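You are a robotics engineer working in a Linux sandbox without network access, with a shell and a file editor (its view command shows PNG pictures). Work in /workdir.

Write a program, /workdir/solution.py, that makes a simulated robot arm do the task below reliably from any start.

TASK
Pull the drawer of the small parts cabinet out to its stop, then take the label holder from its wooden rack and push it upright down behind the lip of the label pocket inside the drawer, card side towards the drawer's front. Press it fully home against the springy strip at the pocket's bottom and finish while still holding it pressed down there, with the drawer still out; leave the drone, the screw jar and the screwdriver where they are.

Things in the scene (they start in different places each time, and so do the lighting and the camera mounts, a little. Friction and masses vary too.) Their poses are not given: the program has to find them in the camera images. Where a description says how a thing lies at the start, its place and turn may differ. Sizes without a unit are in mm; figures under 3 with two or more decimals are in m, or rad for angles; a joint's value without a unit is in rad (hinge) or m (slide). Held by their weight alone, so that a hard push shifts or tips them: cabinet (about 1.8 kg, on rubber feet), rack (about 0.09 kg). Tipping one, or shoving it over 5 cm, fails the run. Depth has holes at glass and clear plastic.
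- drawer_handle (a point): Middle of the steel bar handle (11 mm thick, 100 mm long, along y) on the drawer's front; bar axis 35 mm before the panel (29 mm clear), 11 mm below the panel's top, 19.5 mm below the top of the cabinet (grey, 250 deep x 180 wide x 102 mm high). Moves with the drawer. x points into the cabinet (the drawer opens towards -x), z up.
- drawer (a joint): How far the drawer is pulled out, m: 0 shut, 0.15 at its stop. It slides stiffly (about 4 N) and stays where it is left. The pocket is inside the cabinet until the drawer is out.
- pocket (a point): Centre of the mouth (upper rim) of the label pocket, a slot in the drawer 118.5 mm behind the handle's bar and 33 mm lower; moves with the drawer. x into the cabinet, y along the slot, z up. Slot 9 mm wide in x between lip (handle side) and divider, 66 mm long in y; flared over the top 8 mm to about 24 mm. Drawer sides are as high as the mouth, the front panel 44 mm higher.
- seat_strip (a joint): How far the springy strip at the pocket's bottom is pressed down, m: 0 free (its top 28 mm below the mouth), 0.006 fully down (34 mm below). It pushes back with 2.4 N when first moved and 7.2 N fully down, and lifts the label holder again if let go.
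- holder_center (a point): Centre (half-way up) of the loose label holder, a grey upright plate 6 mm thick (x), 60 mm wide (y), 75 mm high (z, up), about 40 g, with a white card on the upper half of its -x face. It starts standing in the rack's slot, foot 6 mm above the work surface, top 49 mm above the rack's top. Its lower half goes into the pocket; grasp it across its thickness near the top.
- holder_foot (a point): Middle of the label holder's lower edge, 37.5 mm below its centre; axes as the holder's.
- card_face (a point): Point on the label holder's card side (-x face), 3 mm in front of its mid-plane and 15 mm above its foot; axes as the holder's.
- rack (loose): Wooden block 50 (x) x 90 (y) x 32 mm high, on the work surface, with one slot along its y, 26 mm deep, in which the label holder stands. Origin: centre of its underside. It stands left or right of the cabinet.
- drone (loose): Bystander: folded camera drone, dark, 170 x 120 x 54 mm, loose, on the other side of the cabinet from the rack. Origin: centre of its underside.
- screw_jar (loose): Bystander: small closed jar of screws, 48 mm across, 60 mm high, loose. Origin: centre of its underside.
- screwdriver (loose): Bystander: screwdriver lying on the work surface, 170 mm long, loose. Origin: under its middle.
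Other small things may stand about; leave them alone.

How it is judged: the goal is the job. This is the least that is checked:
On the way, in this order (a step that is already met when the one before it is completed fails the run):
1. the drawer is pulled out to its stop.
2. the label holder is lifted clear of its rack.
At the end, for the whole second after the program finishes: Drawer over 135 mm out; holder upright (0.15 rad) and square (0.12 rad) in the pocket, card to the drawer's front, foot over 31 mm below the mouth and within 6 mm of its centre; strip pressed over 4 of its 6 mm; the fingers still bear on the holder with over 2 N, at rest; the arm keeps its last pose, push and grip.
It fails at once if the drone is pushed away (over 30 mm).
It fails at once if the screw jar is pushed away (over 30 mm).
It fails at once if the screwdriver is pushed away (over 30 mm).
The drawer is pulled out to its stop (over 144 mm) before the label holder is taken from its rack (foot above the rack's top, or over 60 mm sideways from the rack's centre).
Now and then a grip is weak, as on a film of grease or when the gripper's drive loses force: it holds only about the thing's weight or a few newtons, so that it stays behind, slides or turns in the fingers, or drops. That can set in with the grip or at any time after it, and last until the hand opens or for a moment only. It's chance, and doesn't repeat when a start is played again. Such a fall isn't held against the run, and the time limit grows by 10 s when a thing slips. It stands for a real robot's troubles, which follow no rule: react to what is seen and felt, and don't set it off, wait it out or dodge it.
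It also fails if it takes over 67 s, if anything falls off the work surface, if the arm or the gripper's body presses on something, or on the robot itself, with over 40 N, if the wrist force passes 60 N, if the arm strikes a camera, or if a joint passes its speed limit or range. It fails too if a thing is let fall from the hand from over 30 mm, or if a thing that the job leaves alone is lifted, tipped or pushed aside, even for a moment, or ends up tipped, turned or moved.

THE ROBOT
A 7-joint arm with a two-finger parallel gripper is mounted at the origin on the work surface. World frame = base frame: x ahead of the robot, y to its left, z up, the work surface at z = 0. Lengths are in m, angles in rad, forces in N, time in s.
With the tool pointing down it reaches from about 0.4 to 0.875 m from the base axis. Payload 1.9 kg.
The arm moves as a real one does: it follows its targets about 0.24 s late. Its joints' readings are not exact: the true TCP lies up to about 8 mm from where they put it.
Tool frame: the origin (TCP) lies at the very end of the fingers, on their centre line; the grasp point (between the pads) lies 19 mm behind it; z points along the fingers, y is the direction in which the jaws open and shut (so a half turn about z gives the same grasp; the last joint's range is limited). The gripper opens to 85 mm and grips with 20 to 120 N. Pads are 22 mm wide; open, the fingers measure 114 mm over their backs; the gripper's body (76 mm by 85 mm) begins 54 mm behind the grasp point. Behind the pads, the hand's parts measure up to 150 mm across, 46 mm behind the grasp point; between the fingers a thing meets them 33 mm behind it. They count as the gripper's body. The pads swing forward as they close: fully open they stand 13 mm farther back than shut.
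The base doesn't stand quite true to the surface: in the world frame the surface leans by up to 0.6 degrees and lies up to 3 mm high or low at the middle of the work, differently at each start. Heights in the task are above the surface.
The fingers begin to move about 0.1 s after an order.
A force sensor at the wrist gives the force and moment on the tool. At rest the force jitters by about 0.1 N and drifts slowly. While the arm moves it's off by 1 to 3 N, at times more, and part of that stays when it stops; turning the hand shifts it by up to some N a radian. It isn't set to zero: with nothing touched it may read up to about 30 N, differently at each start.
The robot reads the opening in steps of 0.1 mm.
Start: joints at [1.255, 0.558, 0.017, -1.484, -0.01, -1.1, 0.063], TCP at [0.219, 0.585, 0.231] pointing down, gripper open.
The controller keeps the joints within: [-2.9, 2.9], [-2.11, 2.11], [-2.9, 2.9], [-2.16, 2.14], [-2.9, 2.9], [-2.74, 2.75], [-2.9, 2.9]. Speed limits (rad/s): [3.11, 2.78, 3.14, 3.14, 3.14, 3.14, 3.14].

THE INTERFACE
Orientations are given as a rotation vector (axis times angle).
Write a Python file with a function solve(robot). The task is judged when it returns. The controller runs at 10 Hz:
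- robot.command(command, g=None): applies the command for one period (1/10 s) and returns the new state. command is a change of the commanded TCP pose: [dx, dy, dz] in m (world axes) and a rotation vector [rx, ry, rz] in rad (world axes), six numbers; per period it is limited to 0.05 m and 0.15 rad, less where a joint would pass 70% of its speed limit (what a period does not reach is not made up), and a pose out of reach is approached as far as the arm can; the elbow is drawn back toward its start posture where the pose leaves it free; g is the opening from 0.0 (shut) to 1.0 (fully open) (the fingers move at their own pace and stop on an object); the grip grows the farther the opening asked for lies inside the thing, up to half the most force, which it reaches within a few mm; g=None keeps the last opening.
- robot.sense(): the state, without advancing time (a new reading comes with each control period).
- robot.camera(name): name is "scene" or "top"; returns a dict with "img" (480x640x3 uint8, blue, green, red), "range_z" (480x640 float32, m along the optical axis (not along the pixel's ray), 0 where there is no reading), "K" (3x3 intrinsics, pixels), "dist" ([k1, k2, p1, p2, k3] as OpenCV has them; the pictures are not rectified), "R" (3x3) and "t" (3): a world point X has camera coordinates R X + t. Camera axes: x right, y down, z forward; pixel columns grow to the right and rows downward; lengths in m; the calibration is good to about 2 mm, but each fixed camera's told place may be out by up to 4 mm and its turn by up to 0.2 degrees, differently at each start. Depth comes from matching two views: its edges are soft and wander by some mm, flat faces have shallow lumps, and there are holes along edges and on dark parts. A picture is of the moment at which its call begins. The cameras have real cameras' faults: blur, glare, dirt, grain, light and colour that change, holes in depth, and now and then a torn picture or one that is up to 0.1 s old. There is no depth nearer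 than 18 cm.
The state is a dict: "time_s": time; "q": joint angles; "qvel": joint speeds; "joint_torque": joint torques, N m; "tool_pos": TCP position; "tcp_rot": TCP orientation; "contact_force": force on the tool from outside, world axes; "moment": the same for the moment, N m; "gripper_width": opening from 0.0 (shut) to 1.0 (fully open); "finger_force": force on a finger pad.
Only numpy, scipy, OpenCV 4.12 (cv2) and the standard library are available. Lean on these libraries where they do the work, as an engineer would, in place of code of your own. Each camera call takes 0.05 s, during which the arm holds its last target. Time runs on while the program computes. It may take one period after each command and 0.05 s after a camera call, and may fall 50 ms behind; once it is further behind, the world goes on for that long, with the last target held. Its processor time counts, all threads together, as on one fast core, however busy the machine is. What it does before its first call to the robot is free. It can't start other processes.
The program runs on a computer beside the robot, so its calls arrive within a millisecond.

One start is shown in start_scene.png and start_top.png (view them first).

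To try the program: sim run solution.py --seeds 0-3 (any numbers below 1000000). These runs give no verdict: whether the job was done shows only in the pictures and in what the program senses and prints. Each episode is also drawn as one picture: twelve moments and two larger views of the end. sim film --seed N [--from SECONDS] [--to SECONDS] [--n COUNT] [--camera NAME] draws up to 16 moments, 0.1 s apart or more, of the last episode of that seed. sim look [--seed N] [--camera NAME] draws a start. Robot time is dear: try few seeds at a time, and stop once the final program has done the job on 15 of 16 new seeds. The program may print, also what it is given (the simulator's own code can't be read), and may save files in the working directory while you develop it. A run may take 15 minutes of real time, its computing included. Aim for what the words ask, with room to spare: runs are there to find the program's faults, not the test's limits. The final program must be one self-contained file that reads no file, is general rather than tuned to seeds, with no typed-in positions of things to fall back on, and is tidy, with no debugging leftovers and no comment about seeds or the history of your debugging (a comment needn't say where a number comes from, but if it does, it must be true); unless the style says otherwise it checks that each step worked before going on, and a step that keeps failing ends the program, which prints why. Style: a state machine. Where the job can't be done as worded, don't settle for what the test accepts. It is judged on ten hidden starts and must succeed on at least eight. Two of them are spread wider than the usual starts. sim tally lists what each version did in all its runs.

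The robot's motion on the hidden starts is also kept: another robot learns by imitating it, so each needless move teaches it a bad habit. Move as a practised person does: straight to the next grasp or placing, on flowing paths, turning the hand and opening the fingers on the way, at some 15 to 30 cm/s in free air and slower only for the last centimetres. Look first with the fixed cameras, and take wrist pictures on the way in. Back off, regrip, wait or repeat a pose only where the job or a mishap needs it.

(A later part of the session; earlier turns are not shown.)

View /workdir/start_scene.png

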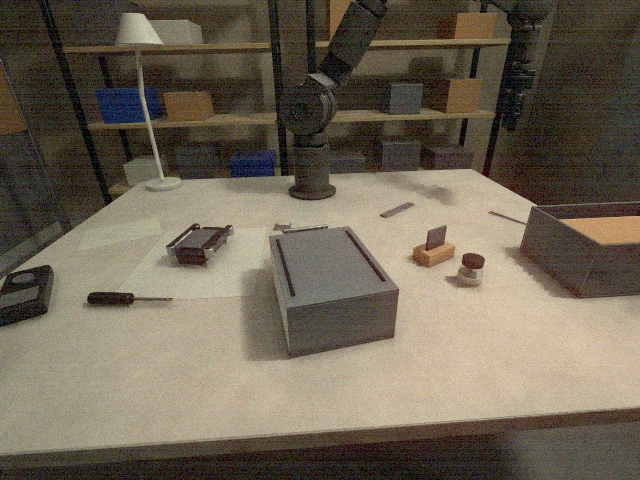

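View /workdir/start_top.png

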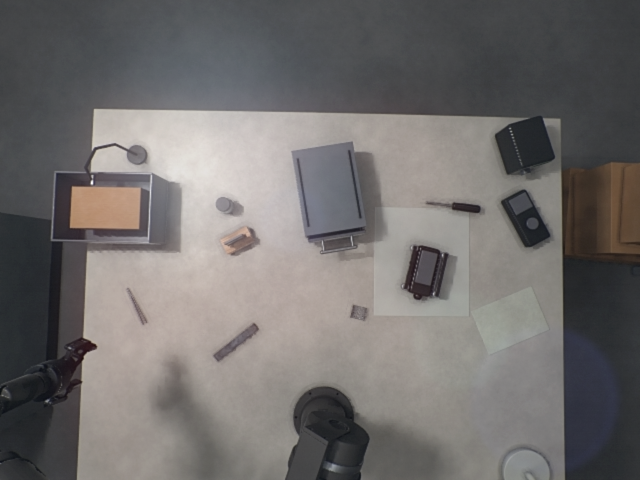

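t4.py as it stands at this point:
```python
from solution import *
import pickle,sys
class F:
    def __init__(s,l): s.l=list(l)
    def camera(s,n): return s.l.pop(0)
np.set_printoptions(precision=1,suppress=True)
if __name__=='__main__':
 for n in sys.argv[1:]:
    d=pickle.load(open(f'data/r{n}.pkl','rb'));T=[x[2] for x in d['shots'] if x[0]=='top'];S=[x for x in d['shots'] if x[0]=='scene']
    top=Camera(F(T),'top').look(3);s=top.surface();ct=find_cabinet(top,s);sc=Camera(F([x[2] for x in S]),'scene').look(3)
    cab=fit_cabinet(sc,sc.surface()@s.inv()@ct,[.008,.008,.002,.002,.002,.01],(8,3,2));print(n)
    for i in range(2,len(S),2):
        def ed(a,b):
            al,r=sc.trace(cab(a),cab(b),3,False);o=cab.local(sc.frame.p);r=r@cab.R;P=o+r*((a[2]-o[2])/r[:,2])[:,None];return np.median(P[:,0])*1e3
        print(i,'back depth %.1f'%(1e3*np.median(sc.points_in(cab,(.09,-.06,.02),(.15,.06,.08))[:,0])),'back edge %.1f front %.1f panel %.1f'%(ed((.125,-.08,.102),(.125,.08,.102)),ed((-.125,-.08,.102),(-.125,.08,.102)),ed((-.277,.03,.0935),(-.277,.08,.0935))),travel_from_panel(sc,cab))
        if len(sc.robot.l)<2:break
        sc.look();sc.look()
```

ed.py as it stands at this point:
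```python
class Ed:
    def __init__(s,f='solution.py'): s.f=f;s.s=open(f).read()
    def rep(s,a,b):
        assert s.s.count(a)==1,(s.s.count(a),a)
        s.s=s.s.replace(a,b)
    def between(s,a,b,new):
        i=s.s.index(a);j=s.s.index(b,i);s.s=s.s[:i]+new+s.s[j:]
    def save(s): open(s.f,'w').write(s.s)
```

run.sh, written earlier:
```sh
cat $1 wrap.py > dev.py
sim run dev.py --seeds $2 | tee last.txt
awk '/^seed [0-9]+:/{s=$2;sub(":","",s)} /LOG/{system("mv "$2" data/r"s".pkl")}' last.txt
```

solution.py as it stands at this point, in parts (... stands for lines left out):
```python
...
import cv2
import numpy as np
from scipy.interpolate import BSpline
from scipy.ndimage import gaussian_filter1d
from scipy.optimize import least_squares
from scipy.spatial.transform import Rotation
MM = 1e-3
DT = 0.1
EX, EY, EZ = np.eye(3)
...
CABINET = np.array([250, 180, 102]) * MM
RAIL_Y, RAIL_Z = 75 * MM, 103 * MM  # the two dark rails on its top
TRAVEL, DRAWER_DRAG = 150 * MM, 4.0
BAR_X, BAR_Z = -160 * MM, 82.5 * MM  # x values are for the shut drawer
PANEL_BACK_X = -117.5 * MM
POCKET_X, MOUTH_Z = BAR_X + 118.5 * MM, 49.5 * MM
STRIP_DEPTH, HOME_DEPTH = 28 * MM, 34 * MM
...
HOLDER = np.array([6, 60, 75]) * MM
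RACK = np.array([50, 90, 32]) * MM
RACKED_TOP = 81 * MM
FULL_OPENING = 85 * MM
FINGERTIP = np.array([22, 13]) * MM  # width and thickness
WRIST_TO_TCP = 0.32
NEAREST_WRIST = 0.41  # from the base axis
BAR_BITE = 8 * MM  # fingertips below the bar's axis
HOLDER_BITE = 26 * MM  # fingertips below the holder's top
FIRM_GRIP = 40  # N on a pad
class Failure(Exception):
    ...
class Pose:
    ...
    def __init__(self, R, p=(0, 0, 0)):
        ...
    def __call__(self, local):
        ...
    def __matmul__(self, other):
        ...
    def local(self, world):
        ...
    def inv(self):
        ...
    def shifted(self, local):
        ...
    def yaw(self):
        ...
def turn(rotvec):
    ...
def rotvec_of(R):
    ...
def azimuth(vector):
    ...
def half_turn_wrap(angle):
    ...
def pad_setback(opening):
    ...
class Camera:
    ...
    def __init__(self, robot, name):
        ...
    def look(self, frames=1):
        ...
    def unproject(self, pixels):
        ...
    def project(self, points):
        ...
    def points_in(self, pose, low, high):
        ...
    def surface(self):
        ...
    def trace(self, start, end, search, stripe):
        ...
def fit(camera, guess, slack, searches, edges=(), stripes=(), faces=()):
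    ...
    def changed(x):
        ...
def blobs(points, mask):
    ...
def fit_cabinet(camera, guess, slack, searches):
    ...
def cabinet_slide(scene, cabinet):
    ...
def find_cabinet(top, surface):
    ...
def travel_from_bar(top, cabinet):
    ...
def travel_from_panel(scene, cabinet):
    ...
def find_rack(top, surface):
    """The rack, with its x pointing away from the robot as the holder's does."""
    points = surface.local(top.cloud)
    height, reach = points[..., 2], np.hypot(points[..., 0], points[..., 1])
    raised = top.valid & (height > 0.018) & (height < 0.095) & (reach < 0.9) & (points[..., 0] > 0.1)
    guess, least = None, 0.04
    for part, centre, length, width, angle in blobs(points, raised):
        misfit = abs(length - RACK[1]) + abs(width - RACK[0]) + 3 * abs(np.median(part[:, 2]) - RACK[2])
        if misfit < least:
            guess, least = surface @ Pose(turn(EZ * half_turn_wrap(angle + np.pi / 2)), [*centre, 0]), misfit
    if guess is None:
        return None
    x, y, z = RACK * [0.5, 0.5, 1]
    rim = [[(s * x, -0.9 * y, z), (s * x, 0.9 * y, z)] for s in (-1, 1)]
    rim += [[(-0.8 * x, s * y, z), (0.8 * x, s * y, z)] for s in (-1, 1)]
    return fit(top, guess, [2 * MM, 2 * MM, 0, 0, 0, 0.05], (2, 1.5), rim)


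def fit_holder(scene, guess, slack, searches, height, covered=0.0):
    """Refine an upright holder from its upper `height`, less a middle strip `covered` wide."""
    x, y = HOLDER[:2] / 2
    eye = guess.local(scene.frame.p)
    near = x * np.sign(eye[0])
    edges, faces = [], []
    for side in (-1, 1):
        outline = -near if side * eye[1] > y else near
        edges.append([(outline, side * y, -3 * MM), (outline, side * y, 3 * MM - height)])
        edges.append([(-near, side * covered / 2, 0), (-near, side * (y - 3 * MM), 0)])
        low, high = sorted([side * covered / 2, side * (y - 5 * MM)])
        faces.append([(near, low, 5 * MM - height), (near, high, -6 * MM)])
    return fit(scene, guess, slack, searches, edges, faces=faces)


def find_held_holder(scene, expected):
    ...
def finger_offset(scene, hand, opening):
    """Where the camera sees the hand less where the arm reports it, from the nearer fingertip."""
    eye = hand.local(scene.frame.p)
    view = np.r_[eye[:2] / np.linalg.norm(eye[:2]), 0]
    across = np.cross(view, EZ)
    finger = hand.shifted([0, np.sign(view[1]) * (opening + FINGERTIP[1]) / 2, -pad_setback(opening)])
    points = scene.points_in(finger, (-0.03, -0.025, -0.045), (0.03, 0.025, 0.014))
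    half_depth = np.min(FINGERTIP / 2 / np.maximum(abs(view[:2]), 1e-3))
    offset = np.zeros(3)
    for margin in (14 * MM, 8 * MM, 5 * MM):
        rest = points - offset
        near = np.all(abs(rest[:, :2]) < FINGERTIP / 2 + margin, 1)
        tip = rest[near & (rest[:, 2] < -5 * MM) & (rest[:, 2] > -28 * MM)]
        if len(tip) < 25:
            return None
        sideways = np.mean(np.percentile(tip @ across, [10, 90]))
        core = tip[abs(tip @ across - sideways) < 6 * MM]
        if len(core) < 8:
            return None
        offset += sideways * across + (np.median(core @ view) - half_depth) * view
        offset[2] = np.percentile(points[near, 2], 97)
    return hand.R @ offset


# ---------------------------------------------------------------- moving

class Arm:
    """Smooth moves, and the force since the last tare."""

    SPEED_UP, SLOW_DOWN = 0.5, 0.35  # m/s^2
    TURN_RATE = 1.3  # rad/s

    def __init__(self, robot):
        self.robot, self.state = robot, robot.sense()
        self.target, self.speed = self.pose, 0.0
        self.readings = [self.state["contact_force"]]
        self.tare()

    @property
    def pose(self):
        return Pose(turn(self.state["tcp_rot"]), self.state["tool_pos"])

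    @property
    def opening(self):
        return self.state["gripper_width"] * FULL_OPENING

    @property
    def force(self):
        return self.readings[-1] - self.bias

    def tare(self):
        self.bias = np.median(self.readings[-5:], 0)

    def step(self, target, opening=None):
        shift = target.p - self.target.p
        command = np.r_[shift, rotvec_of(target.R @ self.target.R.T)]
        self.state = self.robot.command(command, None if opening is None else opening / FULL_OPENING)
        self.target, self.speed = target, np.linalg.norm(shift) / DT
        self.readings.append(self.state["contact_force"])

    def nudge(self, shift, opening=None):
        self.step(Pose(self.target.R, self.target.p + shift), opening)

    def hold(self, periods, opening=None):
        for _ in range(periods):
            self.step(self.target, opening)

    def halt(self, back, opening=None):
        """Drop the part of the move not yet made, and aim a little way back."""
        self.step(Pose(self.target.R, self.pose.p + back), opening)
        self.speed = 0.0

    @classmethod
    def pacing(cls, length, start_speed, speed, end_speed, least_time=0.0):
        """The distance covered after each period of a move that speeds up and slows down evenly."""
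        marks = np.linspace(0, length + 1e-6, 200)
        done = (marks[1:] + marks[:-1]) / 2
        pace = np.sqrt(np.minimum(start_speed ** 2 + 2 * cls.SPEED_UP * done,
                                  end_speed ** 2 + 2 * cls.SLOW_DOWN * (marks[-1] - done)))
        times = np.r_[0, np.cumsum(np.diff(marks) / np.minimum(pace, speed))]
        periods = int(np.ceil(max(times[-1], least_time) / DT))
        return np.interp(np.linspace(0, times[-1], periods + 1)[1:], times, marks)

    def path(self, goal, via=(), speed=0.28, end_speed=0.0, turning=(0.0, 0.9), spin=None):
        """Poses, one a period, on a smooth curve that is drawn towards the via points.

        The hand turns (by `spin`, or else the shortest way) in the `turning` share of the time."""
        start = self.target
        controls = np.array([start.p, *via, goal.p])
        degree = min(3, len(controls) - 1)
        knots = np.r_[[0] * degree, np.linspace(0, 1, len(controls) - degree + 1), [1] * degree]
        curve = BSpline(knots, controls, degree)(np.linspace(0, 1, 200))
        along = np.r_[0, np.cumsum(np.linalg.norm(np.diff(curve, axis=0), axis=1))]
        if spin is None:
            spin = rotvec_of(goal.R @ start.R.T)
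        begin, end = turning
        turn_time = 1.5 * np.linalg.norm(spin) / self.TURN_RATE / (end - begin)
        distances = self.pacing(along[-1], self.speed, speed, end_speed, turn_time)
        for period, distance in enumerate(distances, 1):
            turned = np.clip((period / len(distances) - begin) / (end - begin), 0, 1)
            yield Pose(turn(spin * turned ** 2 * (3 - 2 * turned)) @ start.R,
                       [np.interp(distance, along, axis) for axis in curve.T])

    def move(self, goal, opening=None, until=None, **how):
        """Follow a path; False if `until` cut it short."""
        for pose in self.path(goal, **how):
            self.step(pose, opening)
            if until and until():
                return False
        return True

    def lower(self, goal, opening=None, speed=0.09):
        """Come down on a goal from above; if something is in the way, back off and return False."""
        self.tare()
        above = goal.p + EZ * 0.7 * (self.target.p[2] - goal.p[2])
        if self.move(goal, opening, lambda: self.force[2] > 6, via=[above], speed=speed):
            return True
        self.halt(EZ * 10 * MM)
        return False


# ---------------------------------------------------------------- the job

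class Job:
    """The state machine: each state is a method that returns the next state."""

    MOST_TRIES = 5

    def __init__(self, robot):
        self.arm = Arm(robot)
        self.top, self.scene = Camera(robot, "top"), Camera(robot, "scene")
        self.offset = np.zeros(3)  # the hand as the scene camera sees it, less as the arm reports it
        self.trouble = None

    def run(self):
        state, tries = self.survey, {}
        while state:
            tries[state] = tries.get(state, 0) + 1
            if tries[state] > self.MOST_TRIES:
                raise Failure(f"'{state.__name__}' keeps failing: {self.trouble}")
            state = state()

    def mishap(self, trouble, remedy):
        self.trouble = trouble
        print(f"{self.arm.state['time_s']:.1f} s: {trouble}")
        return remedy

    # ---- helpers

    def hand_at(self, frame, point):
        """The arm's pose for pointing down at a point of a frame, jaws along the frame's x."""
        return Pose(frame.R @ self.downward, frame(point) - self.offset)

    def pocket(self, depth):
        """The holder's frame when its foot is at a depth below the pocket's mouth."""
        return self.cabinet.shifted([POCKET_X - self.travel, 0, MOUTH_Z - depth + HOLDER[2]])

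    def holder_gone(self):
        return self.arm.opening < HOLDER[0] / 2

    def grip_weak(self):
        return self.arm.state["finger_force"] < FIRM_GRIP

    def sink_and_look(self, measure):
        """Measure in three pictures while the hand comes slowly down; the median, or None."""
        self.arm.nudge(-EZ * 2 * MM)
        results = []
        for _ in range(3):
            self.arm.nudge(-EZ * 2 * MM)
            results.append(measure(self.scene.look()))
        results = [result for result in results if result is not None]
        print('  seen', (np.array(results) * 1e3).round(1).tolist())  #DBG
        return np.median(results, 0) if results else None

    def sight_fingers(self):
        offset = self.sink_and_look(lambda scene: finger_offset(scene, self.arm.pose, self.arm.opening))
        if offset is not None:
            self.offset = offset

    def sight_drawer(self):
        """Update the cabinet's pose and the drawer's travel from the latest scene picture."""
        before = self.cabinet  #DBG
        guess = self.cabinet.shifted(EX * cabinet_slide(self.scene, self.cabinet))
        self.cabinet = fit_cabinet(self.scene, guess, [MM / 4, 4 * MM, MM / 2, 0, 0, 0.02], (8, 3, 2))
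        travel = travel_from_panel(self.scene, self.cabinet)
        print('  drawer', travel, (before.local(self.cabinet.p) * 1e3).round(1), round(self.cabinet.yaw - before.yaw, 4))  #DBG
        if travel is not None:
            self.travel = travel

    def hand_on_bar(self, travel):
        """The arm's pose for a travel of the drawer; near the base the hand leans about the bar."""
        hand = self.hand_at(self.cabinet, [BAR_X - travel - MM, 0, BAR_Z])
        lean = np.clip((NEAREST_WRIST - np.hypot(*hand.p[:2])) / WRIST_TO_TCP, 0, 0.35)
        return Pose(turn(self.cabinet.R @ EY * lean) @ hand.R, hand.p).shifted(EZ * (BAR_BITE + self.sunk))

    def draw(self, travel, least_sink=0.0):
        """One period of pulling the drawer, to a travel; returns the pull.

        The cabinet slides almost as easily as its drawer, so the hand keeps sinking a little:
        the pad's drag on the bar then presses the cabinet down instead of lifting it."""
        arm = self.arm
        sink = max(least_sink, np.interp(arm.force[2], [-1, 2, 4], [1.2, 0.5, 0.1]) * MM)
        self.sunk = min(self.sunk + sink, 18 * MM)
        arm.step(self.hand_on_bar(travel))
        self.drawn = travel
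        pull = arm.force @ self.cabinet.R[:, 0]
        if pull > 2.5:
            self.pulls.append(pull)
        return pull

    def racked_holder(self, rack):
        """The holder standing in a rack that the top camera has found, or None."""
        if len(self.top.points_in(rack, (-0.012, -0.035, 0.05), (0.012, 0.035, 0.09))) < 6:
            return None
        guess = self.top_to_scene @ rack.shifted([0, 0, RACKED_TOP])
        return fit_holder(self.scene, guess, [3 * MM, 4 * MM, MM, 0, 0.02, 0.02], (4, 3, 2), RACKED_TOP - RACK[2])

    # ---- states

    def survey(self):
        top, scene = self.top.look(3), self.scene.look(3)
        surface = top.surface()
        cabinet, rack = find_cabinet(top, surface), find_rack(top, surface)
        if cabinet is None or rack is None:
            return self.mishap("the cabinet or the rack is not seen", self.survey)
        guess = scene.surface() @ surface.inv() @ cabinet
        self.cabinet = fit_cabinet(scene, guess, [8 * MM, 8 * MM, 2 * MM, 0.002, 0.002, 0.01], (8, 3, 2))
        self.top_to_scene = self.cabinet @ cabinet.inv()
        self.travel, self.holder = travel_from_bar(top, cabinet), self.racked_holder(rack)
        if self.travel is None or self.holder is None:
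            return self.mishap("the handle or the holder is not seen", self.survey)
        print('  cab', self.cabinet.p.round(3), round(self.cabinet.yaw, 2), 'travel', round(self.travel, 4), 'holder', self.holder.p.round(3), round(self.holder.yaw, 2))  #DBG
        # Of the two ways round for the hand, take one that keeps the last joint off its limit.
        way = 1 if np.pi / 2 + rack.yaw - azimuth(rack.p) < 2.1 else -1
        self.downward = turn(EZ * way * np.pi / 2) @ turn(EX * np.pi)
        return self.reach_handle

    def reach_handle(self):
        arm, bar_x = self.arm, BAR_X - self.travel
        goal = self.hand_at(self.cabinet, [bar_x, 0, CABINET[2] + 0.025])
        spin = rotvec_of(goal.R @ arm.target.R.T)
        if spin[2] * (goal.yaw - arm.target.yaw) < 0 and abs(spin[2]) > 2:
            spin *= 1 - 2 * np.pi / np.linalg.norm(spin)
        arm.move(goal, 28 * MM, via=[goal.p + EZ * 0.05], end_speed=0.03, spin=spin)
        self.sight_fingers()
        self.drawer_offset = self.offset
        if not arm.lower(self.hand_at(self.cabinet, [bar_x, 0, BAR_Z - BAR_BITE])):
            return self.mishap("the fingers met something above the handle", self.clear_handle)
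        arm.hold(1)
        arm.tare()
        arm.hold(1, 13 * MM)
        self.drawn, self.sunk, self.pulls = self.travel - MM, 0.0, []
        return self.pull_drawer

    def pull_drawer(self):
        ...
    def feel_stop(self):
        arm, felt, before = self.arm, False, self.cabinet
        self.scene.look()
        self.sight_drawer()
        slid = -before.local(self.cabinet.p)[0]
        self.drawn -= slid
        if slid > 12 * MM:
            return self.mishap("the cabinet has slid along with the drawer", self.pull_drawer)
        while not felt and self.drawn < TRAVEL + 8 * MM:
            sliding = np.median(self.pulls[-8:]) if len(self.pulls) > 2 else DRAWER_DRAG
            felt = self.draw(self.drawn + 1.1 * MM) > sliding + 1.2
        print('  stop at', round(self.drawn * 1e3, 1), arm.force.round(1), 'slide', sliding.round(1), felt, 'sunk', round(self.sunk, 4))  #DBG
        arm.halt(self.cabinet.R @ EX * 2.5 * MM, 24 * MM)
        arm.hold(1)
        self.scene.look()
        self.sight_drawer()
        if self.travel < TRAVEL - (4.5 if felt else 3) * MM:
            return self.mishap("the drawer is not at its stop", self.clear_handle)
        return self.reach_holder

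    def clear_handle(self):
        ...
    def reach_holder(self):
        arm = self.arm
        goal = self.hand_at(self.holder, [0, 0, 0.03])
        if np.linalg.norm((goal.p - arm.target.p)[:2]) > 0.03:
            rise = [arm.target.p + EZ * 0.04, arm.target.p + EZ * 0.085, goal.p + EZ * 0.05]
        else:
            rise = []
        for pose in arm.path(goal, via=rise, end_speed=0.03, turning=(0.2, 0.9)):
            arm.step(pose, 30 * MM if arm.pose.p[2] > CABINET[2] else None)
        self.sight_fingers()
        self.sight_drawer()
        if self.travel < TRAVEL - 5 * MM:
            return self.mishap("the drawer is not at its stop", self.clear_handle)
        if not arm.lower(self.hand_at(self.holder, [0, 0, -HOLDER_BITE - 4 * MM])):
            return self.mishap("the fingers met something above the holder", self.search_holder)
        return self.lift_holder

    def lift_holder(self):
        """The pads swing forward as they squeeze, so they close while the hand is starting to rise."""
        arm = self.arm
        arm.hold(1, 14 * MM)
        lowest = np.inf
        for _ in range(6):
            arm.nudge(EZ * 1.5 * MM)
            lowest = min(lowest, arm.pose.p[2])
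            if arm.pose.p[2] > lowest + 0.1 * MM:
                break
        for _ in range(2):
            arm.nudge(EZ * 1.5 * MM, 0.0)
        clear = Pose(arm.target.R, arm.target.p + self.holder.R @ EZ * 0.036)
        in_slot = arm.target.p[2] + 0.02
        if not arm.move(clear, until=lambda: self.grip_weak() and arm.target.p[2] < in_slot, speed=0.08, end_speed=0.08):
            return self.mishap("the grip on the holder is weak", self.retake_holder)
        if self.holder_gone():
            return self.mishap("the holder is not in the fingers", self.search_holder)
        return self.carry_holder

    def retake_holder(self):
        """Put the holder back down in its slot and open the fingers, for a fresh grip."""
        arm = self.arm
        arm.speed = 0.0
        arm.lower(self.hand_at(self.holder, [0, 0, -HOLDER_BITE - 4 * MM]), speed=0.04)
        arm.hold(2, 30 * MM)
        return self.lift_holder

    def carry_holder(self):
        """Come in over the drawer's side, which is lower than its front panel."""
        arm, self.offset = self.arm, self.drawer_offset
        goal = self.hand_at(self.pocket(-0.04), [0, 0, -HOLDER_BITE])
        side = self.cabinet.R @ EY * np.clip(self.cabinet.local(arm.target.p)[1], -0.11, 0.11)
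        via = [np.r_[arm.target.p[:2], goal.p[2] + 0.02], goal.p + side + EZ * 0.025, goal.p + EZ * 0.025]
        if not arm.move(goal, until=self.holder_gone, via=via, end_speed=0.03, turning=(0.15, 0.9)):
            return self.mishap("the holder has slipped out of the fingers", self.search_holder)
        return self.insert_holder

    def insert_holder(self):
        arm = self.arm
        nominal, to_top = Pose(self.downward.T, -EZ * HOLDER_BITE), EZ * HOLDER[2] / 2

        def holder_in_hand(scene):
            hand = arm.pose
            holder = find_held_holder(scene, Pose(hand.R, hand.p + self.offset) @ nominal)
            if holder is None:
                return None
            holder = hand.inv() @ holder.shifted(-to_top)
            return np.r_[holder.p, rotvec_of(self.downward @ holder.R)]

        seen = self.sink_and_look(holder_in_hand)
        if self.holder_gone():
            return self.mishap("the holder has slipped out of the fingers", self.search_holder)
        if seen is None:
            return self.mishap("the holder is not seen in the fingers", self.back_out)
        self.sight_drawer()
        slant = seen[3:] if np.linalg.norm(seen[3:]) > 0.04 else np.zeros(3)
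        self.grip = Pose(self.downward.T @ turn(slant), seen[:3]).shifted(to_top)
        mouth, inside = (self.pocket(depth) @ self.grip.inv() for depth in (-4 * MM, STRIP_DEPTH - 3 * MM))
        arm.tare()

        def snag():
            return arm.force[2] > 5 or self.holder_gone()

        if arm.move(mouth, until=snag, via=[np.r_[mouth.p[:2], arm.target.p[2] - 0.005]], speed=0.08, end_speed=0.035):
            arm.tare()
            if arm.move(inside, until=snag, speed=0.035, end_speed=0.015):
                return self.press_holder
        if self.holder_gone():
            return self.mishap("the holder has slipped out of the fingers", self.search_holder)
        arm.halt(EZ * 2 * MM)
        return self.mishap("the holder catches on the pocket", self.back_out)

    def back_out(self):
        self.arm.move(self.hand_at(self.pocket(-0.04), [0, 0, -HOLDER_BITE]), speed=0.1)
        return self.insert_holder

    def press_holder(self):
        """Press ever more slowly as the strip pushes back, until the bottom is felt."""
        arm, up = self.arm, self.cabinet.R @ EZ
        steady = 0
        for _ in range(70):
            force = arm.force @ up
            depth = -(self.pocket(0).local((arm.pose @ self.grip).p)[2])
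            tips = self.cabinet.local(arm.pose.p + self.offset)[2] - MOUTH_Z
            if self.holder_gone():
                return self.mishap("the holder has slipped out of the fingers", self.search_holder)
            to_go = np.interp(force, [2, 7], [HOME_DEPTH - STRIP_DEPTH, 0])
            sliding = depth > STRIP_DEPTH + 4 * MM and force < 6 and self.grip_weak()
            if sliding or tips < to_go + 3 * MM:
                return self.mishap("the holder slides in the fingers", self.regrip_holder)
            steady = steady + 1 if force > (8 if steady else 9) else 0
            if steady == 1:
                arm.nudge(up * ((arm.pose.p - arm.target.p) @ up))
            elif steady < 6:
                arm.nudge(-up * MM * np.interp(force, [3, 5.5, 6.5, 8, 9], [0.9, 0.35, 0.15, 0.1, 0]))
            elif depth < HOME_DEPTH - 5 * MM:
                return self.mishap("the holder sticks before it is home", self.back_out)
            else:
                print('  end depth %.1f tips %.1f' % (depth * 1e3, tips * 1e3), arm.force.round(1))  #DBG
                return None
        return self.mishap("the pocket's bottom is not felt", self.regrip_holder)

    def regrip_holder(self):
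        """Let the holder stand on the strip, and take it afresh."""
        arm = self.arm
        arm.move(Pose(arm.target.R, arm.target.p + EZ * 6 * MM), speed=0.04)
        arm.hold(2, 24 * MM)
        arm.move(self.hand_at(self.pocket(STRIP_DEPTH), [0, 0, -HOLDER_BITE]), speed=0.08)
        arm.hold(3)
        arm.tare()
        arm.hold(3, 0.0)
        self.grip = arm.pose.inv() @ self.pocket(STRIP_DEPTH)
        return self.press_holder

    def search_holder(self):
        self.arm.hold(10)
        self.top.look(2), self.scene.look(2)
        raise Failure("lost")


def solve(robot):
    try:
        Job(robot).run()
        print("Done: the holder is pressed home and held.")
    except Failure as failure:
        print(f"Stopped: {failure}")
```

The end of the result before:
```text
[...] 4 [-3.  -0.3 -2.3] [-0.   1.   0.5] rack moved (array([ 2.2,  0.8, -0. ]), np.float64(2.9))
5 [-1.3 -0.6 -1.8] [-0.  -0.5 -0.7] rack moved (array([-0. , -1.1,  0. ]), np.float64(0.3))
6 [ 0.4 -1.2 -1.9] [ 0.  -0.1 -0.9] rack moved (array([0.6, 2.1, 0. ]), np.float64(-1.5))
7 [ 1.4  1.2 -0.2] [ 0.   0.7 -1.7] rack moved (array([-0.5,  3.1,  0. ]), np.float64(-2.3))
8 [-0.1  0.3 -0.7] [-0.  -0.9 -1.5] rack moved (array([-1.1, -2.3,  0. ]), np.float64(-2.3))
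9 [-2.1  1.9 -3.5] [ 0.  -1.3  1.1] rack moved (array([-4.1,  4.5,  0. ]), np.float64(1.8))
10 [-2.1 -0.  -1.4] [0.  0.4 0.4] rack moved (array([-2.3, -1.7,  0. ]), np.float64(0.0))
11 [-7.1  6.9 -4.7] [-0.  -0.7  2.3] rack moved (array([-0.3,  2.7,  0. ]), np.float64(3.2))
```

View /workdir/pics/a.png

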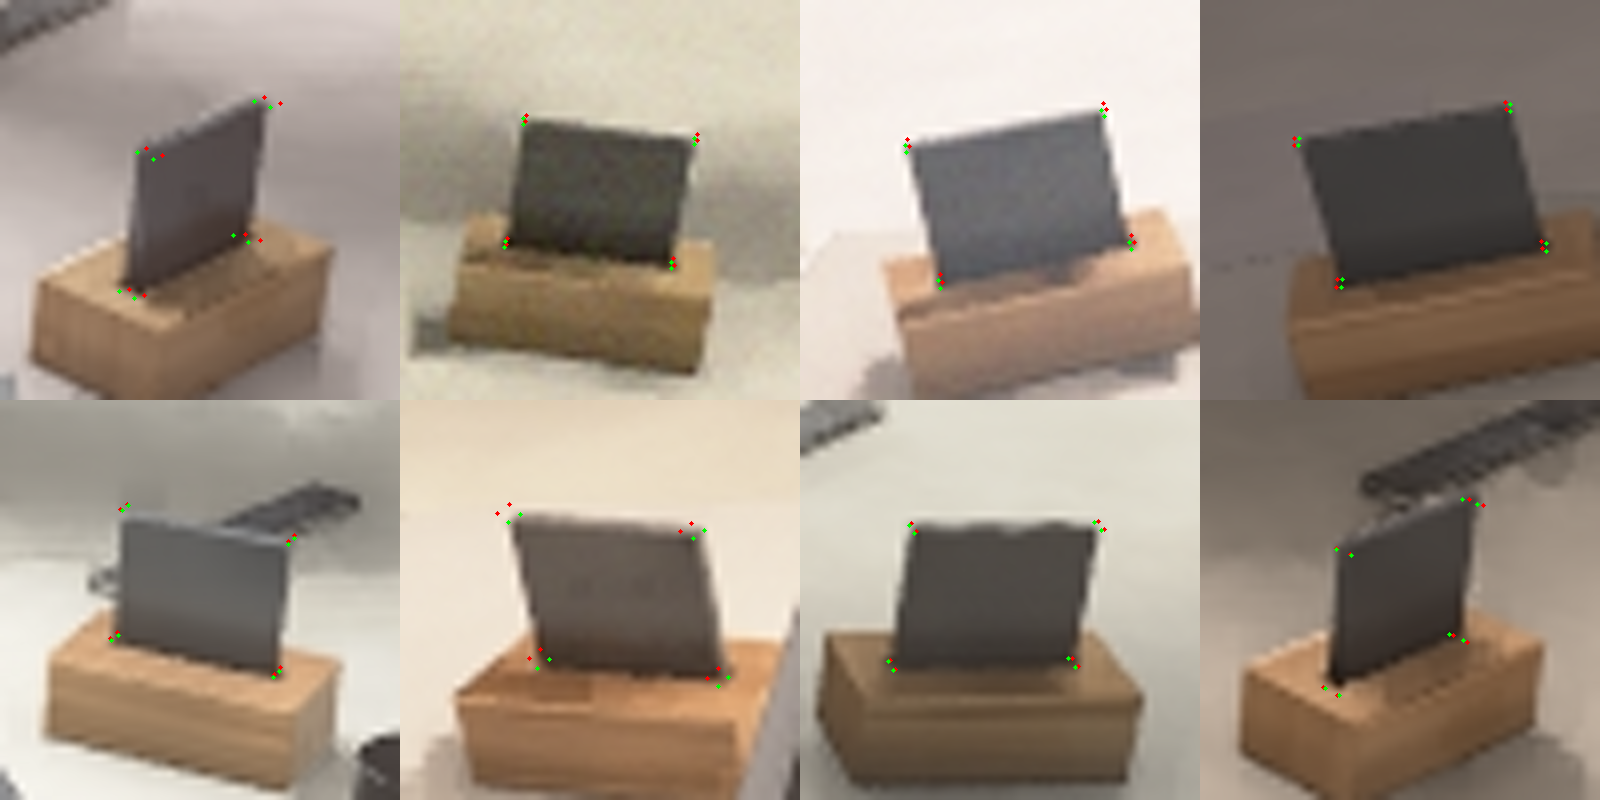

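```bash
cd /workdir; grep 'seen\|^seed.*ran\|end depth' last.txt; cat > t6.py <<'E'
from t4 import *
for n in(4,9,11):
    d=pickle.load(open(f'data/r{n}.pkl','rb'));T=[x[2] for x in d['shots'] if x[0]=='top'];S=[x for x in d['shots'] if x[0]=='scene']
    top=Camera(F(T),'top').look(3);s=top.surface();ct=find_cabinet(top,s);sc=Camera(F([x[2] for x in S]),'scene').look(3)
    s2=sc.surface();cab=fit_cabinet(sc,s2@s.inv()@ct,[.008,.008,.002,.002,.002,.01],(8,3,2));rack=find_rack(top,s)
    g=cab@ct.inv()@rack
    print(n,'rack over surface',s2.local(g.p)[2]*1e3,'rack top',np.median(sc.points_in(g,(.008,-.035,.02),(.02,.035,.045))[:,2])*1e3,'rack side',np.median(sc.points_in(g,(.01,-.035,.006),(.04,.035,.024))[:,0])*1e3,'holder',np.median(sc.points_in(g,(-.02,-.02,.045),(.02,.02,.07))[:,0])*1e3,
     'top cam holder',np.median(top.points_in(rack,(-.015,-.04,.06),(.015,.04,.09)),0)*1e3)
E
python3 t6.py
```

```text
seed 4: ran (19.65 s, 0.1 s of it while the program computed)
      seen [[1.4, 7.3, 6.0], [0.9, 5.3, 7.1], [1.0, 6.2, 6.6]]
      seen [[-5.1, 5.4, 5.7], [-6.1, 5.6, 9.2], [-6.1, 6.9, 6.5]]
      seen [[10.0, 0.4, 4.5, 34.0, 0.0, 0.0], [10.1, 0.5, 4.3, 23.9, -0.0, -0.0], [10.0, -0.0, 5.0, 22.2, 0.0, -0.0]]
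      end depth 36.6 tips 12.0 [-3.9  0.8 17.1]
seed 5: ran (20.56 s, 0.11 s of it while the program computed)
      seen [[1.2, 4.8, 3.1], [1.6, 5.4, 2.5], [1.7, 6.6, 3.6]]
      seen [[-6.7, 6.2, 0.6], [-5.6, 6.7, 1.0], [-5.5, 5.0, 3.5]]
      seen [[6.1, 1.0, 6.8, -2.8, 0.0, -0.0], [5.9, 0.9, 7.8, 9.8, 0.0, -0.0], [5.8, 1.4, 10.8, -0.5, -0.0, 0.0]]
      end depth 32.7 tips 15.7 [-2.8  1.5 13.8]
seed 6: ran (21.74 s, 0.09 s of it while the program computed)
      seen [[1.3, 6.6, 5.1], [1.2, 6.6, 2.6], [1.4, 7.4, 0.8]]
      seen [[6.1, 1.9, 4.0], [6.1, 1.7, 1.9], [5.2, 1.1, 2.7]]
      seen [[-5.6, -1.0, 10.5, 10.8, -0.0, -0.0], [-6.5, -1.2, 10.6, 35.2, -0.0, 0.0], [-5.8, -1.2, 7.1, -2.5, 0.0, 0.0]]
      end depth 36.6 tips 13.9 [-3.5  1.7 14.6]
seed 7: ran (21.55 s, 0.1 s of it while the program computed)
      seen [[3.3, 9.1, 2.7], [2.9, 8.1, 4.7], [3.3, 7.7, 3.3]]
      seen [[6.9, 5.7, 5.9], [7.0, 5.2, 2.9], [6.6, 5.0, 4.4]]
      seen [[-7.0, -3.2, 8.8, 4.1, 0.0, 0.0], [-7.2, -3.5, 9.2, 3.0, 0.0, 0.0], [-7.3, -3.7, 7.5, 7.3, 0.0, -0.0]]
      end depth 34.2 tips 15.4 [-1.8  1.  13.1]
seed 8: ran (19.65 s, 0.1 s of it while the program computed)
      seen [[4.9, 5.7, 0.5], [6.0, 5.6, 0.7], [-0.7, -0.2, -0.5]]
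      seen [[1.9, 8.1, -0.1], [1.1, 8.5, 0.7], [2.3, 9.4, -5.0]]
      seen [[7.5, 6.6, 10.8, -12.9, 0.0, 0.0], [7.2, 6.7, 10.3, 5.6, -0.0, 0.0], [7.5, 6.9, 15.2, 2.2, -0.0, 0.0]]
      end depth 34.1 tips 14.7 [-1.2  1.3 12.2]
seed 9: ran (20.32 s, 0.07 s of it while the program computed)
      seen [[0.2, 6.4, 0.4], [-1.1, 5.8, -0.9], [-1.6, 5.9, -1.6]]
      seen [[-0.8, 5.2, 1.0], [-0.9, 6.1, -0.4], [-1.4, 5.3, -0.1]]
      seen [[6.0, 0.1, 12.4, -8.5, -0.0, 0.0], [6.1, -0.2, 12.8, -7.4, 0.0, -0.0], [6.0, -0.3, 12.9, -13.9, -0.0, -0.0]]
      end depth 37.1 tips 12.3 [ 1.9 -0.2  8.4]
seed 10: ran (20.94 s, 0.09 s of it while the program computed)
      seen [[2.6, 8.3, 2.6], [2.2, 8.2, 3.0], [3.1, 8.5, 4.5]]
      seen [[-4.0, 7.8, 4.0], [-2.2, 8.3, 2.1], [-3.1, 8.5, 2.1]]
      seen [[6.7, 1.8, 9.8, -0.2, 0.0, -0.0], [6.2, 0.8, 10.5, 4.2, -0.0, -0.0], [6.4, 1.5, 11.7, -11.0, 0.0, -0.0]]
      end depth 34.1 tips 16.8 [-1.5 -0.3 12.3]
seed 11: ran (20.14 s, 0.09 s of it while the program computed)
      seen [[-1.5, 4.8, -0.1], [-0.4, 5.5, 0.9], [-0.6, 5.9, 1.4]]
      seen [[-6.2, 3.7, 3.1], [-8.1, 3.9, 2.0], [-8.9, 3.7, 0.8]]
      seen [[5.0, -1.4, 4.9, 12.9, 0.0, 0.0], [5.2, -1.2, 5.4, 8.6, 0.0, -0.0], [5.3, -1.4, 5.0, 19.2, -0.0, 0.0]]
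      end depth 35.6 tips 7.8 [-0.9  1.2 14.2]
4 rack over surface -0.1086504140739689 rack top 32.03102454828004 rack side 21.53222345166052 holder -0.14160159890985166 top cam holder [-3.8 -2.5 70.9]
9 rack over surface 1.9729029865588177 rack top 30.274661099214935 rack side 24.176716387461614 holder 1.3739837640653012 top cam holder [-1.6  0.5 70.9]
11 rack over surface 1.1531943804761648 rack top 29.824636745572626 rack side 18.940681160552337 holder -4.079583637627134 top cam holder [-4.8  3.3 69.3]
```

```bash
cd /workdir; cat > t7.py <<'E'
from t4 import *
import solution as S_
for n in range(12):
    d=pickle.load(open(f'data/r{n}.pkl','rb'));T=[x[2] for x in d['shots'] if x[0]=='top'];S=[x for x in d['shots'] if x[0]=='scene']
    top=Camera(F(T),'top').look(3);s=top.surface();ct=find_cabinet(top,s);sc=Camera(F([x[2] for x in S]),'scene').look(3)
    s2=sc.surface();cab=fit_cabinet(sc,s2@s.inv()@ct,[.008,.008,.002,.002,.002,.01],(8,3,2));r1=find_rack(top,s)
    f=S_.fit;S_.fit=lambda c,g,*a:g;r0=find_rack(top,s);S_.fit=f;o=[]
    for r in(r0,r1):
        g=cab@ct.inv()@r.shifted([0,0,.081]);h=fit_holder(sc,g,[3*MM,4*MM,MM,0,.02,.02],(4,3,2),.049);o+=[g.local(h.p)*1e3,round(57*(h.yaw-g.yaw),1)]
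    q=np.array([l[2]['q'] for l in d['log']])
    print(n,*o,'rel yaw %.1f'%(57*(r1.yaw-r0.yaw)),abs(q).max(0),len(sc.points_in(h,(-.012,-.035,-.035),(.012,.035,0))))
E
python3 t7.py
```

```text
0 [ 1.2 -1.4 -6.9] 1.3 [-0.7 -0.5 -6.8] 1.0 rel yaw 0.3 [1.3 0.7 0.2 2.1 0.2 1.1 1.5] 283
1 [ 0.8  0.5 -0.8] 0.7 [ 1.4 -1.3 -0.8] 2.0 rel yaw -1.0 [1.3 0.7 0.5 2.1 0.4 1.1 1.5] 266
2 [-0.1  0.8 -1.9] -0.4 [-0.1 -1.8 -1.9] -1.3 rel yaw 1.3 [1.3 0.7 0.3 2.1 0.3 1.1 2. ] 279
3 [ 0.3 -4.2  1. ] 0.8 [ 1.4 -2.7  1. ] 1.1 rel yaw -0.4 [1.3 0.7 0.4 2.1 0.3 1.1 1.9] 118
4 [-2.6 -0.7 -1.9] 0.7 [-3.  -0.3 -2.3] 0.5 rel yaw 0.2 [1.3 0.7 0.1 2.  0.1 1.1 1.7] 182
5 [-0.6 -1.6 -1.8] 0.2 [-1.3 -0.6 -1.8] -0.7 rel yaw 0.7 [1.3 0.7 0.3 2.1 0.3 1.1 1.7] 233
6 [ 2.1  0.9 -2.1] 0.2 [ 0.4 -1.2 -1.9] -0.9 rel yaw 1.8 [1.3 0.7 0.5 2.1 0.3 1.1 1.6] 314
7 [ 3.1  2.9 -0.3] -1.1 [ 1.4  1.2 -0.2] -1.7 rel yaw 0.6 [1.3 0.8 0.6 2.1 0.4 1.1 1.5] 325
8 [ 0.2 -1.5 -0.8] -2.6 [-0.1  0.3 -0.7] -1.5 rel yaw -1.2 [1.3 0.7 0.5 2.1 0.4 1.1 1.9] 234
9 [-2.5 -0.3 -3.4] -0.4 [-2.1  1.9 -3.5] 1.1 rel yaw -1.9 [1.3 0.7 0.2 2.1 0.1 1.1 2.1] 315
10 [-1.9 -0.6 -1.3] 0.1 [-2.1 -0.  -1.4] 0.4 rel yaw -0.4 [1.3 0.7 0.3 2.1 0.2 1.1 1.7] 292
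11 [-3.2  3.9 -4.8] 2.8 [-7.1  6.9 -4.7] 2.3 rel yaw 0.6 [1.3 0.7 0.2 2.1 0.2 1.1 1.9] 197
```

```bash
cd /workdir; python3 - <<'E'
from ed import Ed
e=Ed()
e.between("    guess, least = None, 0.04","def fit_holder",'''    rack, least = None, 0.04
    for part, centre, length, width, angle in blobs(points, raised):
        misfit = abs(length - RACK[1]) + abs(width - RACK[0]) + 3 * abs(np.median(part[:, 2]) - RACK[2])
        if misfit < least and np.sum(part[:, 2] > RACK[2] + 0.015) > 5:
            rack, least = surface @ Pose(turn(EZ * half_turn_wrap(angle + np.pi / 2)), [*centre, 0]), misfit
    return rack


''')
e.rep('''"""The rack, with its x pointing away from the robot as the holder's does."""''','''"""The rack with the holder in it; its x points ahead, as the card starts facing the robot."""''')
e.between("    def racked_holder(","    # ---- states",'''    def sight_racked_holder(self, guess):
        """Refine the pose of the holder standing in its rack, from the latest scene picture."""
        fitted = fit_holder(self.scene, guess, [3 * MM, 4 * MM, MM, 0, 0.02, 0.02], (4, 3, 2), RACKED_TOP - RACK[2])
        if np.linalg.norm(fitted.p - guess.p) > 14 * MM:
            fitted = guess
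        x, y, _ = self.surface.local(fitted.p)
        self.holder = self.surface @ Pose(turn(EZ * fitted.yaw), [x, y, RACKED_TOP])

    def holder_stands_at(self, pose):
        return len(self.scene.points_in(pose, (-0.014, -0.035, -0.03), (0.014, 0.035, 0))) > 40

''')
e.between("        guess = scene.surface() @","        print('  cab'",'''        self.travel = travel_from_bar(top, cabinet)
        if self.travel is None:
            return self.mishap("the handle is not seen", self.survey)
        self.surface = scene.surface()
        guess = self.surface @ surface.inv() @ cabinet
        self.cabinet = fit_cabinet(scene, guess, [8 * MM, 8 * MM, 2 * MM, 0.002, 0.002, 0.01], (8, 3, 2))
        self.sight_racked_holder(self.cabinet @ cabinet.inv() @ rack.shifted(EZ * RACKED_TOP))
''')
e.rep('"the cabinet or the rack is not seen"','"the cabinet, or the rack with the holder, is not seen"')
e.rep("while not felt and self.drawn < TRAVEL + 8 * MM:","while not felt and self.drawn < TRAVEL + 10 * MM:")
e.rep("""            felt = self.draw(self.drawn + 1.1 * MM) > sliding + 1.2
""","""            pull = self.draw(self.drawn + 1.1 * MM)
            felt = pull > sliding + (1.2 if self.drawn > TRAVEL + 1.5 * MM else 4)
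""")
e.rep("(4.5 if felt else 3)","(5.5 if felt else 3)")
e.rep("""        self.sight_drawer()
        if self.travel < TRAVEL - 5 * MM:
            return self.mishap("the drawer is not at its stop", self.clear_handle)
""","""        left_at = self.travel
        self.sight_drawer()
        if self.travel < min(left_at, TRAVEL) - 4 * MM:
            return self.mishap("the drawer has gone back in", self.clear_handle)
""")
e.between("        clear = Pose(arm.target.R, arm.target.p + self.holder","    def carry_holder",'''        for pose in arm.path(Pose(arm.target.R, arm.target.p + EZ * 0.036), speed=0.08, end_speed=0.08):
            if self.holder_gone():
                return self.mishap("the holder is not in the fingers", self.search_holder)
            if self.grip_weak() and arm.pose.p[2] < lowest + 0.018:
                return self.mishap("the grip on the holder is weak", self.retake_holder)
            arm.step(pose)
        return self.carry_holder

    def retake_holder(self):
        """Leave the holder in its slot and go back down for a fresh grip."""
        self.arm.halt(np.zeros(3), 30 * MM)
        self.arm.hold(2)
        return self.straddle_holder

''')
e.rep("""        if not arm.lower(self.hand_at(self.holder, [0, 0, -HOLDER_BITE - 4 * MM])):
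""","""        return self.straddle_holder

    def straddle_holder(self):
        if not self.arm.lower(self.hand_at(self.holder, [0, 0, -HOLDER_BITE - 4 * MM])):
""")
e.between("    def press_holder(self):","def solve(",'''    def press_holder(self):
        """Press ever more slowly as the strip pushes back, until the bottom is felt."""
        arm, up = self.arm, self.cabinet.R @ EZ
        for _ in range(60):
            force, depth = arm.force @ up, self.foot_depth()
            if self.holder_gone():
                return self.mishap("the holder has slipped out of the fingers", self.search_holder)
            if force > 9:
                if depth < HOME_DEPTH - 5 * MM or self.sprung < 3:
                    arm.halt(up * 2 * MM)
                    return self.mishap("the holder is stopped by something other than the pocket's bottom", self.back_out)
                arm.nudge(up * ((arm.pose.p - arm.target.p) @ up - 0.2 * MM))
                return self.confirm_seated
            self.sprung += force > 1.5
            room = self.cabinet.local(arm.pose.p + self.offset)[2] - MOUTH_Z
            to_go = np.interp(force, [2, 7], [HOME_DEPTH - STRIP_DEPTH, 0])
            if room < to_go + 2 * MM or (self.grip_weak() and depth > STRIP_DEPTH + 3 * MM):
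                return self.mishap("the holder slides in the fingers", self.regrip_holder)
            arm.nudge(-up * MM * np.interp(force, [3, 5.5, 6.5, 8], [0.9, 0.35, 0.15, 0.1]))
        return self.mishap("the pocket's bottom is not felt", self.regrip_holder)

    def confirm_seated(self):
        arm = self.arm
        arm.hold(2)
        self.scene.look()
        self.sight_drawer()
        if self.travel < TRAVEL - 13 * MM:
            raise Failure("the drawer has been pushed back in")
        arm.hold(2)
        print('  end depth %.1f tips %.1f' % (self.foot_depth() * 1e3, (self.cabinet.local(arm.pose.p + self.offset)[2] - MOUTH_Z) * 1e3), arm.force.round(1))  #DBG
        if arm.force[2] < 7.5 or self.grip_weak():
            return self.mishap("the push on the holder has eased", self.press_holder)
        return None

    def regrip_holder(self):
        """Ease off and let the holder stand on the strip."""
        arm = self.arm
        arm.move(Pose(arm.target.R, arm.target.p + EZ * 6 * MM), speed=0.04)
        arm.hold(1, 24 * MM)
        return self.grip_in_pocket

    def grip_in_pocket(self):
        arm, standing = self.arm, self.pocket(STRIP_DEPTH)
        if not arm.lower(self.hand_at(standing, [0, 0, -HOLDER_BITE]), 24 * MM):
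            return self.mishap("the fingers met something above the holder", self.search_holder)
        arm.hold(3)
        arm.tare()
        arm.hold(2, 0.0)
        self.grip, self.sprung = arm.pose.inv() @ standing, 0
        return self.press_holder

    def search_holder(self):
        """Lift the hand out of the view, and see whether the holder stands in the rack or the pocket."""
        arm = self.arm
        arm.halt(EZ * 2 * MM, 30 * MM)
        arm.move(Pose(arm.target.R, np.r_[arm.target.p[:2], max(arm.target.p[2], CABINET[2] + 0.025)]))
        arm.hold(3)
        self.scene.look(3)
        self.sight_drawer()
        if self.holder_stands_at(self.holder):
            self.sight_racked_holder(self.holder)
            return self.reach_holder
        if self.holder_stands_at(self.pocket(STRIP_DEPTH)):
            self.offset = self.drawer_offset
            arm.move(self.hand_at(self.pocket(STRIP_DEPTH), [0, 0, 0.025]), end_speed=0.03)
            return self.grip_in_pocket
        raise Failure("the holder has fallen outside the rack and the pocket, and can't be taken upright there")


''')
e.rep("    def holder_gone(self):",'''    def foot_depth(self):
        """How far below the mouth the holder's foot is, if it has not slid since it was last placed."""
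        return -self.pocket(0).local((self.arm.pose @ self.grip).p)[2]

    def holder_gone(self):''')
e.rep("""slant), seen[:3]).shifted(to_top)
""","""slant), seen[:3]).shifted(to_top)
        self.sprung = 0
""")
e.rep("""        offset = self.sink_and_look(lambda scene: finger_offset(scene, self.arm.pose, self.arm.opening))
        if offset is not None:
            self.offset = offset
""","""        for _ in range(2):
            offset = self.sink_and_look(lambda scene: finger_offset(scene, self.arm.pose, self.arm.opening))
            if offset is not None:
                self.offset = offset
                return
        print("The fingers are not seen; going on by the arm's readings and by touch.")
""")
e.rep("""        self.offset = np.zeros(3)  # the hand as the scene camera sees it, less as the arm reports it
        self.trouble = None
""","""        self.trouble = None
        # Poses are as the scene camera sees them.
        self.surface = self.cabinet = self.holder = None
        self.travel = None  # how far the drawer is seen to be out
        self.offset = self.drawer_offset = np.zeros(3)  # the hand as seen, less as the arm reports it
        self.downward = None  # the hand's orientation in the frame of the thing it works on
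        self.drawn, self.sunk, self.pulls = 0.0, 0.0, []  # commanded travel, sinking, drawer's drag
        self.grip = None  # the holder in the reported tool frame
        self.sprung = 0  # periods in which the strip was felt
""")
e.rep("        self.drawn, self.sunk, self.pulls = self.travel - MM","        self.drawn, self.sunk, self.pulls = self.travel - MM")
e.save()
E
cat > inj.py <<'E'

# dev only: fault injection, chosen by the cabinet's pose
_Job=Job
class Job(_Job):
    def __init__(s,robot):
        super().__init__(robot);s.fired=False;s.mode=MODE
        step=s.arm.step
        def st(t,o=None):
            step(t,o)
            if s.fake: s.arm.state=dict(s.arm.state,finger_force=15.)
            if o and o>.02: s.fake=False
        s.fake=False;s.arm.step=st
    def lift_holder(s):
        if s.mode=='weak' and not s.fired:
            s.fired=True;step=s.arm.step;n=[0]
            def st(t,o=None):
                step(t,o)
                n[0]+=s.arm.state['finger_force']>40
                if n[0]==4: s.fake=True;n[0]+=1
            s.arm.step=st
        if s.mode=='behind' and not s.fired:
            s.fired=True;s.arm.move(Pose(s.arm.target.R,s.arm.target.p+EZ*.045),speed=.08);s.arm.hold(3,0.);return s.carry_holder
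        return super().lift_holder()
    def press_holder(s):
        if s.mode=='pocket' and not s.fired:
            s.fired=True;s.arm.hold(2,.02);s.arm.move(Pose(s.arm.target.R,s.arm.target.p+EZ*.04),speed=.08);s.arm.hold(2);s.arm.hold(3,0.)
        return super().press_holder()
    def reach_handle(s):
        if s.mode=='miss' and not s.fired:
            s.fired=True;s.travel+=.04
        return super().reach_handle()
E
i=12; for m in weak behind pocket miss; do (cat solution.py; echo "MODE='$m'"; cat inj.py) > inj_$m.py; bash run.sh inj_$m.py $i | grep -v 'seen \[\|drawn,\|drawer 0'; i=$((i+1)); done
```

```text
seed 12: ran (23.87 s, 0.07 s of it while the program computed)
  peaks (forces smoothed over 0.04 s; joint_speed as a share of its limit): {'wrist_N': 13.94, 'joint_speed': 0.28}
  printed:
      cab [ 0.665  0.1   -0.002] -0.12 travel 0.0087 holder [ 0.547 -0.261  0.08 ] 0.31
      stop at 155.7 [ 6.  -2.9  2.4] slide 4.7 True sunk 0.0098
    13.2 s: the grip on the holder is weak
      end depth 34.8 tips 17.6 [-2.2  0.6 13.1]
    Done: the holder is pressed home and held.
      after [-0.   0.1  0.  -0.  -0.   0.1  0.1  0.  -0.1 -0. ]
    LOG data/r_20862_30800.pkl
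1 run
seed 13: ran (27.56 s, 0.06 s of it while the program computed)
  peaks (forces smoothed over 0.04 s; joint_speed as a share of its limit): {'wrist_N': 16.59, 'joint_speed': 0.23}
  printed:
      cab [ 0.737 -0.073 -0.001] -0.09 travel 0.0027 holder [0.524 0.361 0.08 ] 0.54
      stop at 155.9 [8.1 1.6 2.4] slide 4.3 True sunk 0.0105
    12.7 s: the holder has slipped out of the fingers
    16.8 s: the grip on the holder is weak
      end depth 35.7 tips 18.1 [-4.   1.6 15.5]
    Done: the holder is pressed home and held.
      after [-0.1  0.   0.1  1.1  0.1 -0.1 -0.1 -0.   0.  -0. ]
      weak 16.8 16.9 2 2.6
    LOG data/r_20888_32449.pkl
1 run
seed 14: ran (23.71 s, 0.06 s of it while the program computed)
  peaks (forces smoothed over 0.04 s; joint_speed as a share of its limit): {'wrist_N': 12.35, 'joint_speed': 0.23}
  printed:
      cab [0.701 0.067 0.002] 0.13 travel 0.0197 holder [ 0.548 -0.168  0.082] 0.4
      stop at 155.6 [7.  2.  2.2] slide 4.1 True sunk 0.0125
    17.2 s: the holder has slipped out of the fingers
      end depth 34.2 tips 16.2 [-1.9  0.5 12.4]
    Done: the holder is pressed home and held.
      after [-0.  -0.1 -0.  -0.1 -0.  -0.1 -0.1 -0.1 -0.1 -0. ]
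    LOG data/r_20909_2089.pkl
1 run
seed 15: ran (25.02 s, 0.07 s of it while the program computed)
  peaks (forces smoothed over 0.04 s; joint_speed as a share of its limit): {'wrist_N': 16.18, 'joint_speed': 0.24}
  printed:
      cab [ 0.716 -0.047 -0.004] -0.16 travel 0.0163 holder [0.391 0.278 0.079] -0.29
    5.9 s: the fingers are not pulling the handle
      drawer None [-0. -0.  0.] 0.0002
      stop at 155.8 [ 7.4 -0.2  2.5] slide 4.1 True sunk 0.0127
      end depth 34.6 tips 16.2 [-3.   1.5 15.3]
    Done: the holder is pressed home and held.
      after [ 0.4  0.5  0.6  0.7  0.8  0.7  0.7  0.7  0.6 -1.2]
    LOG data/r_20932_3897.pkl
1 run
```

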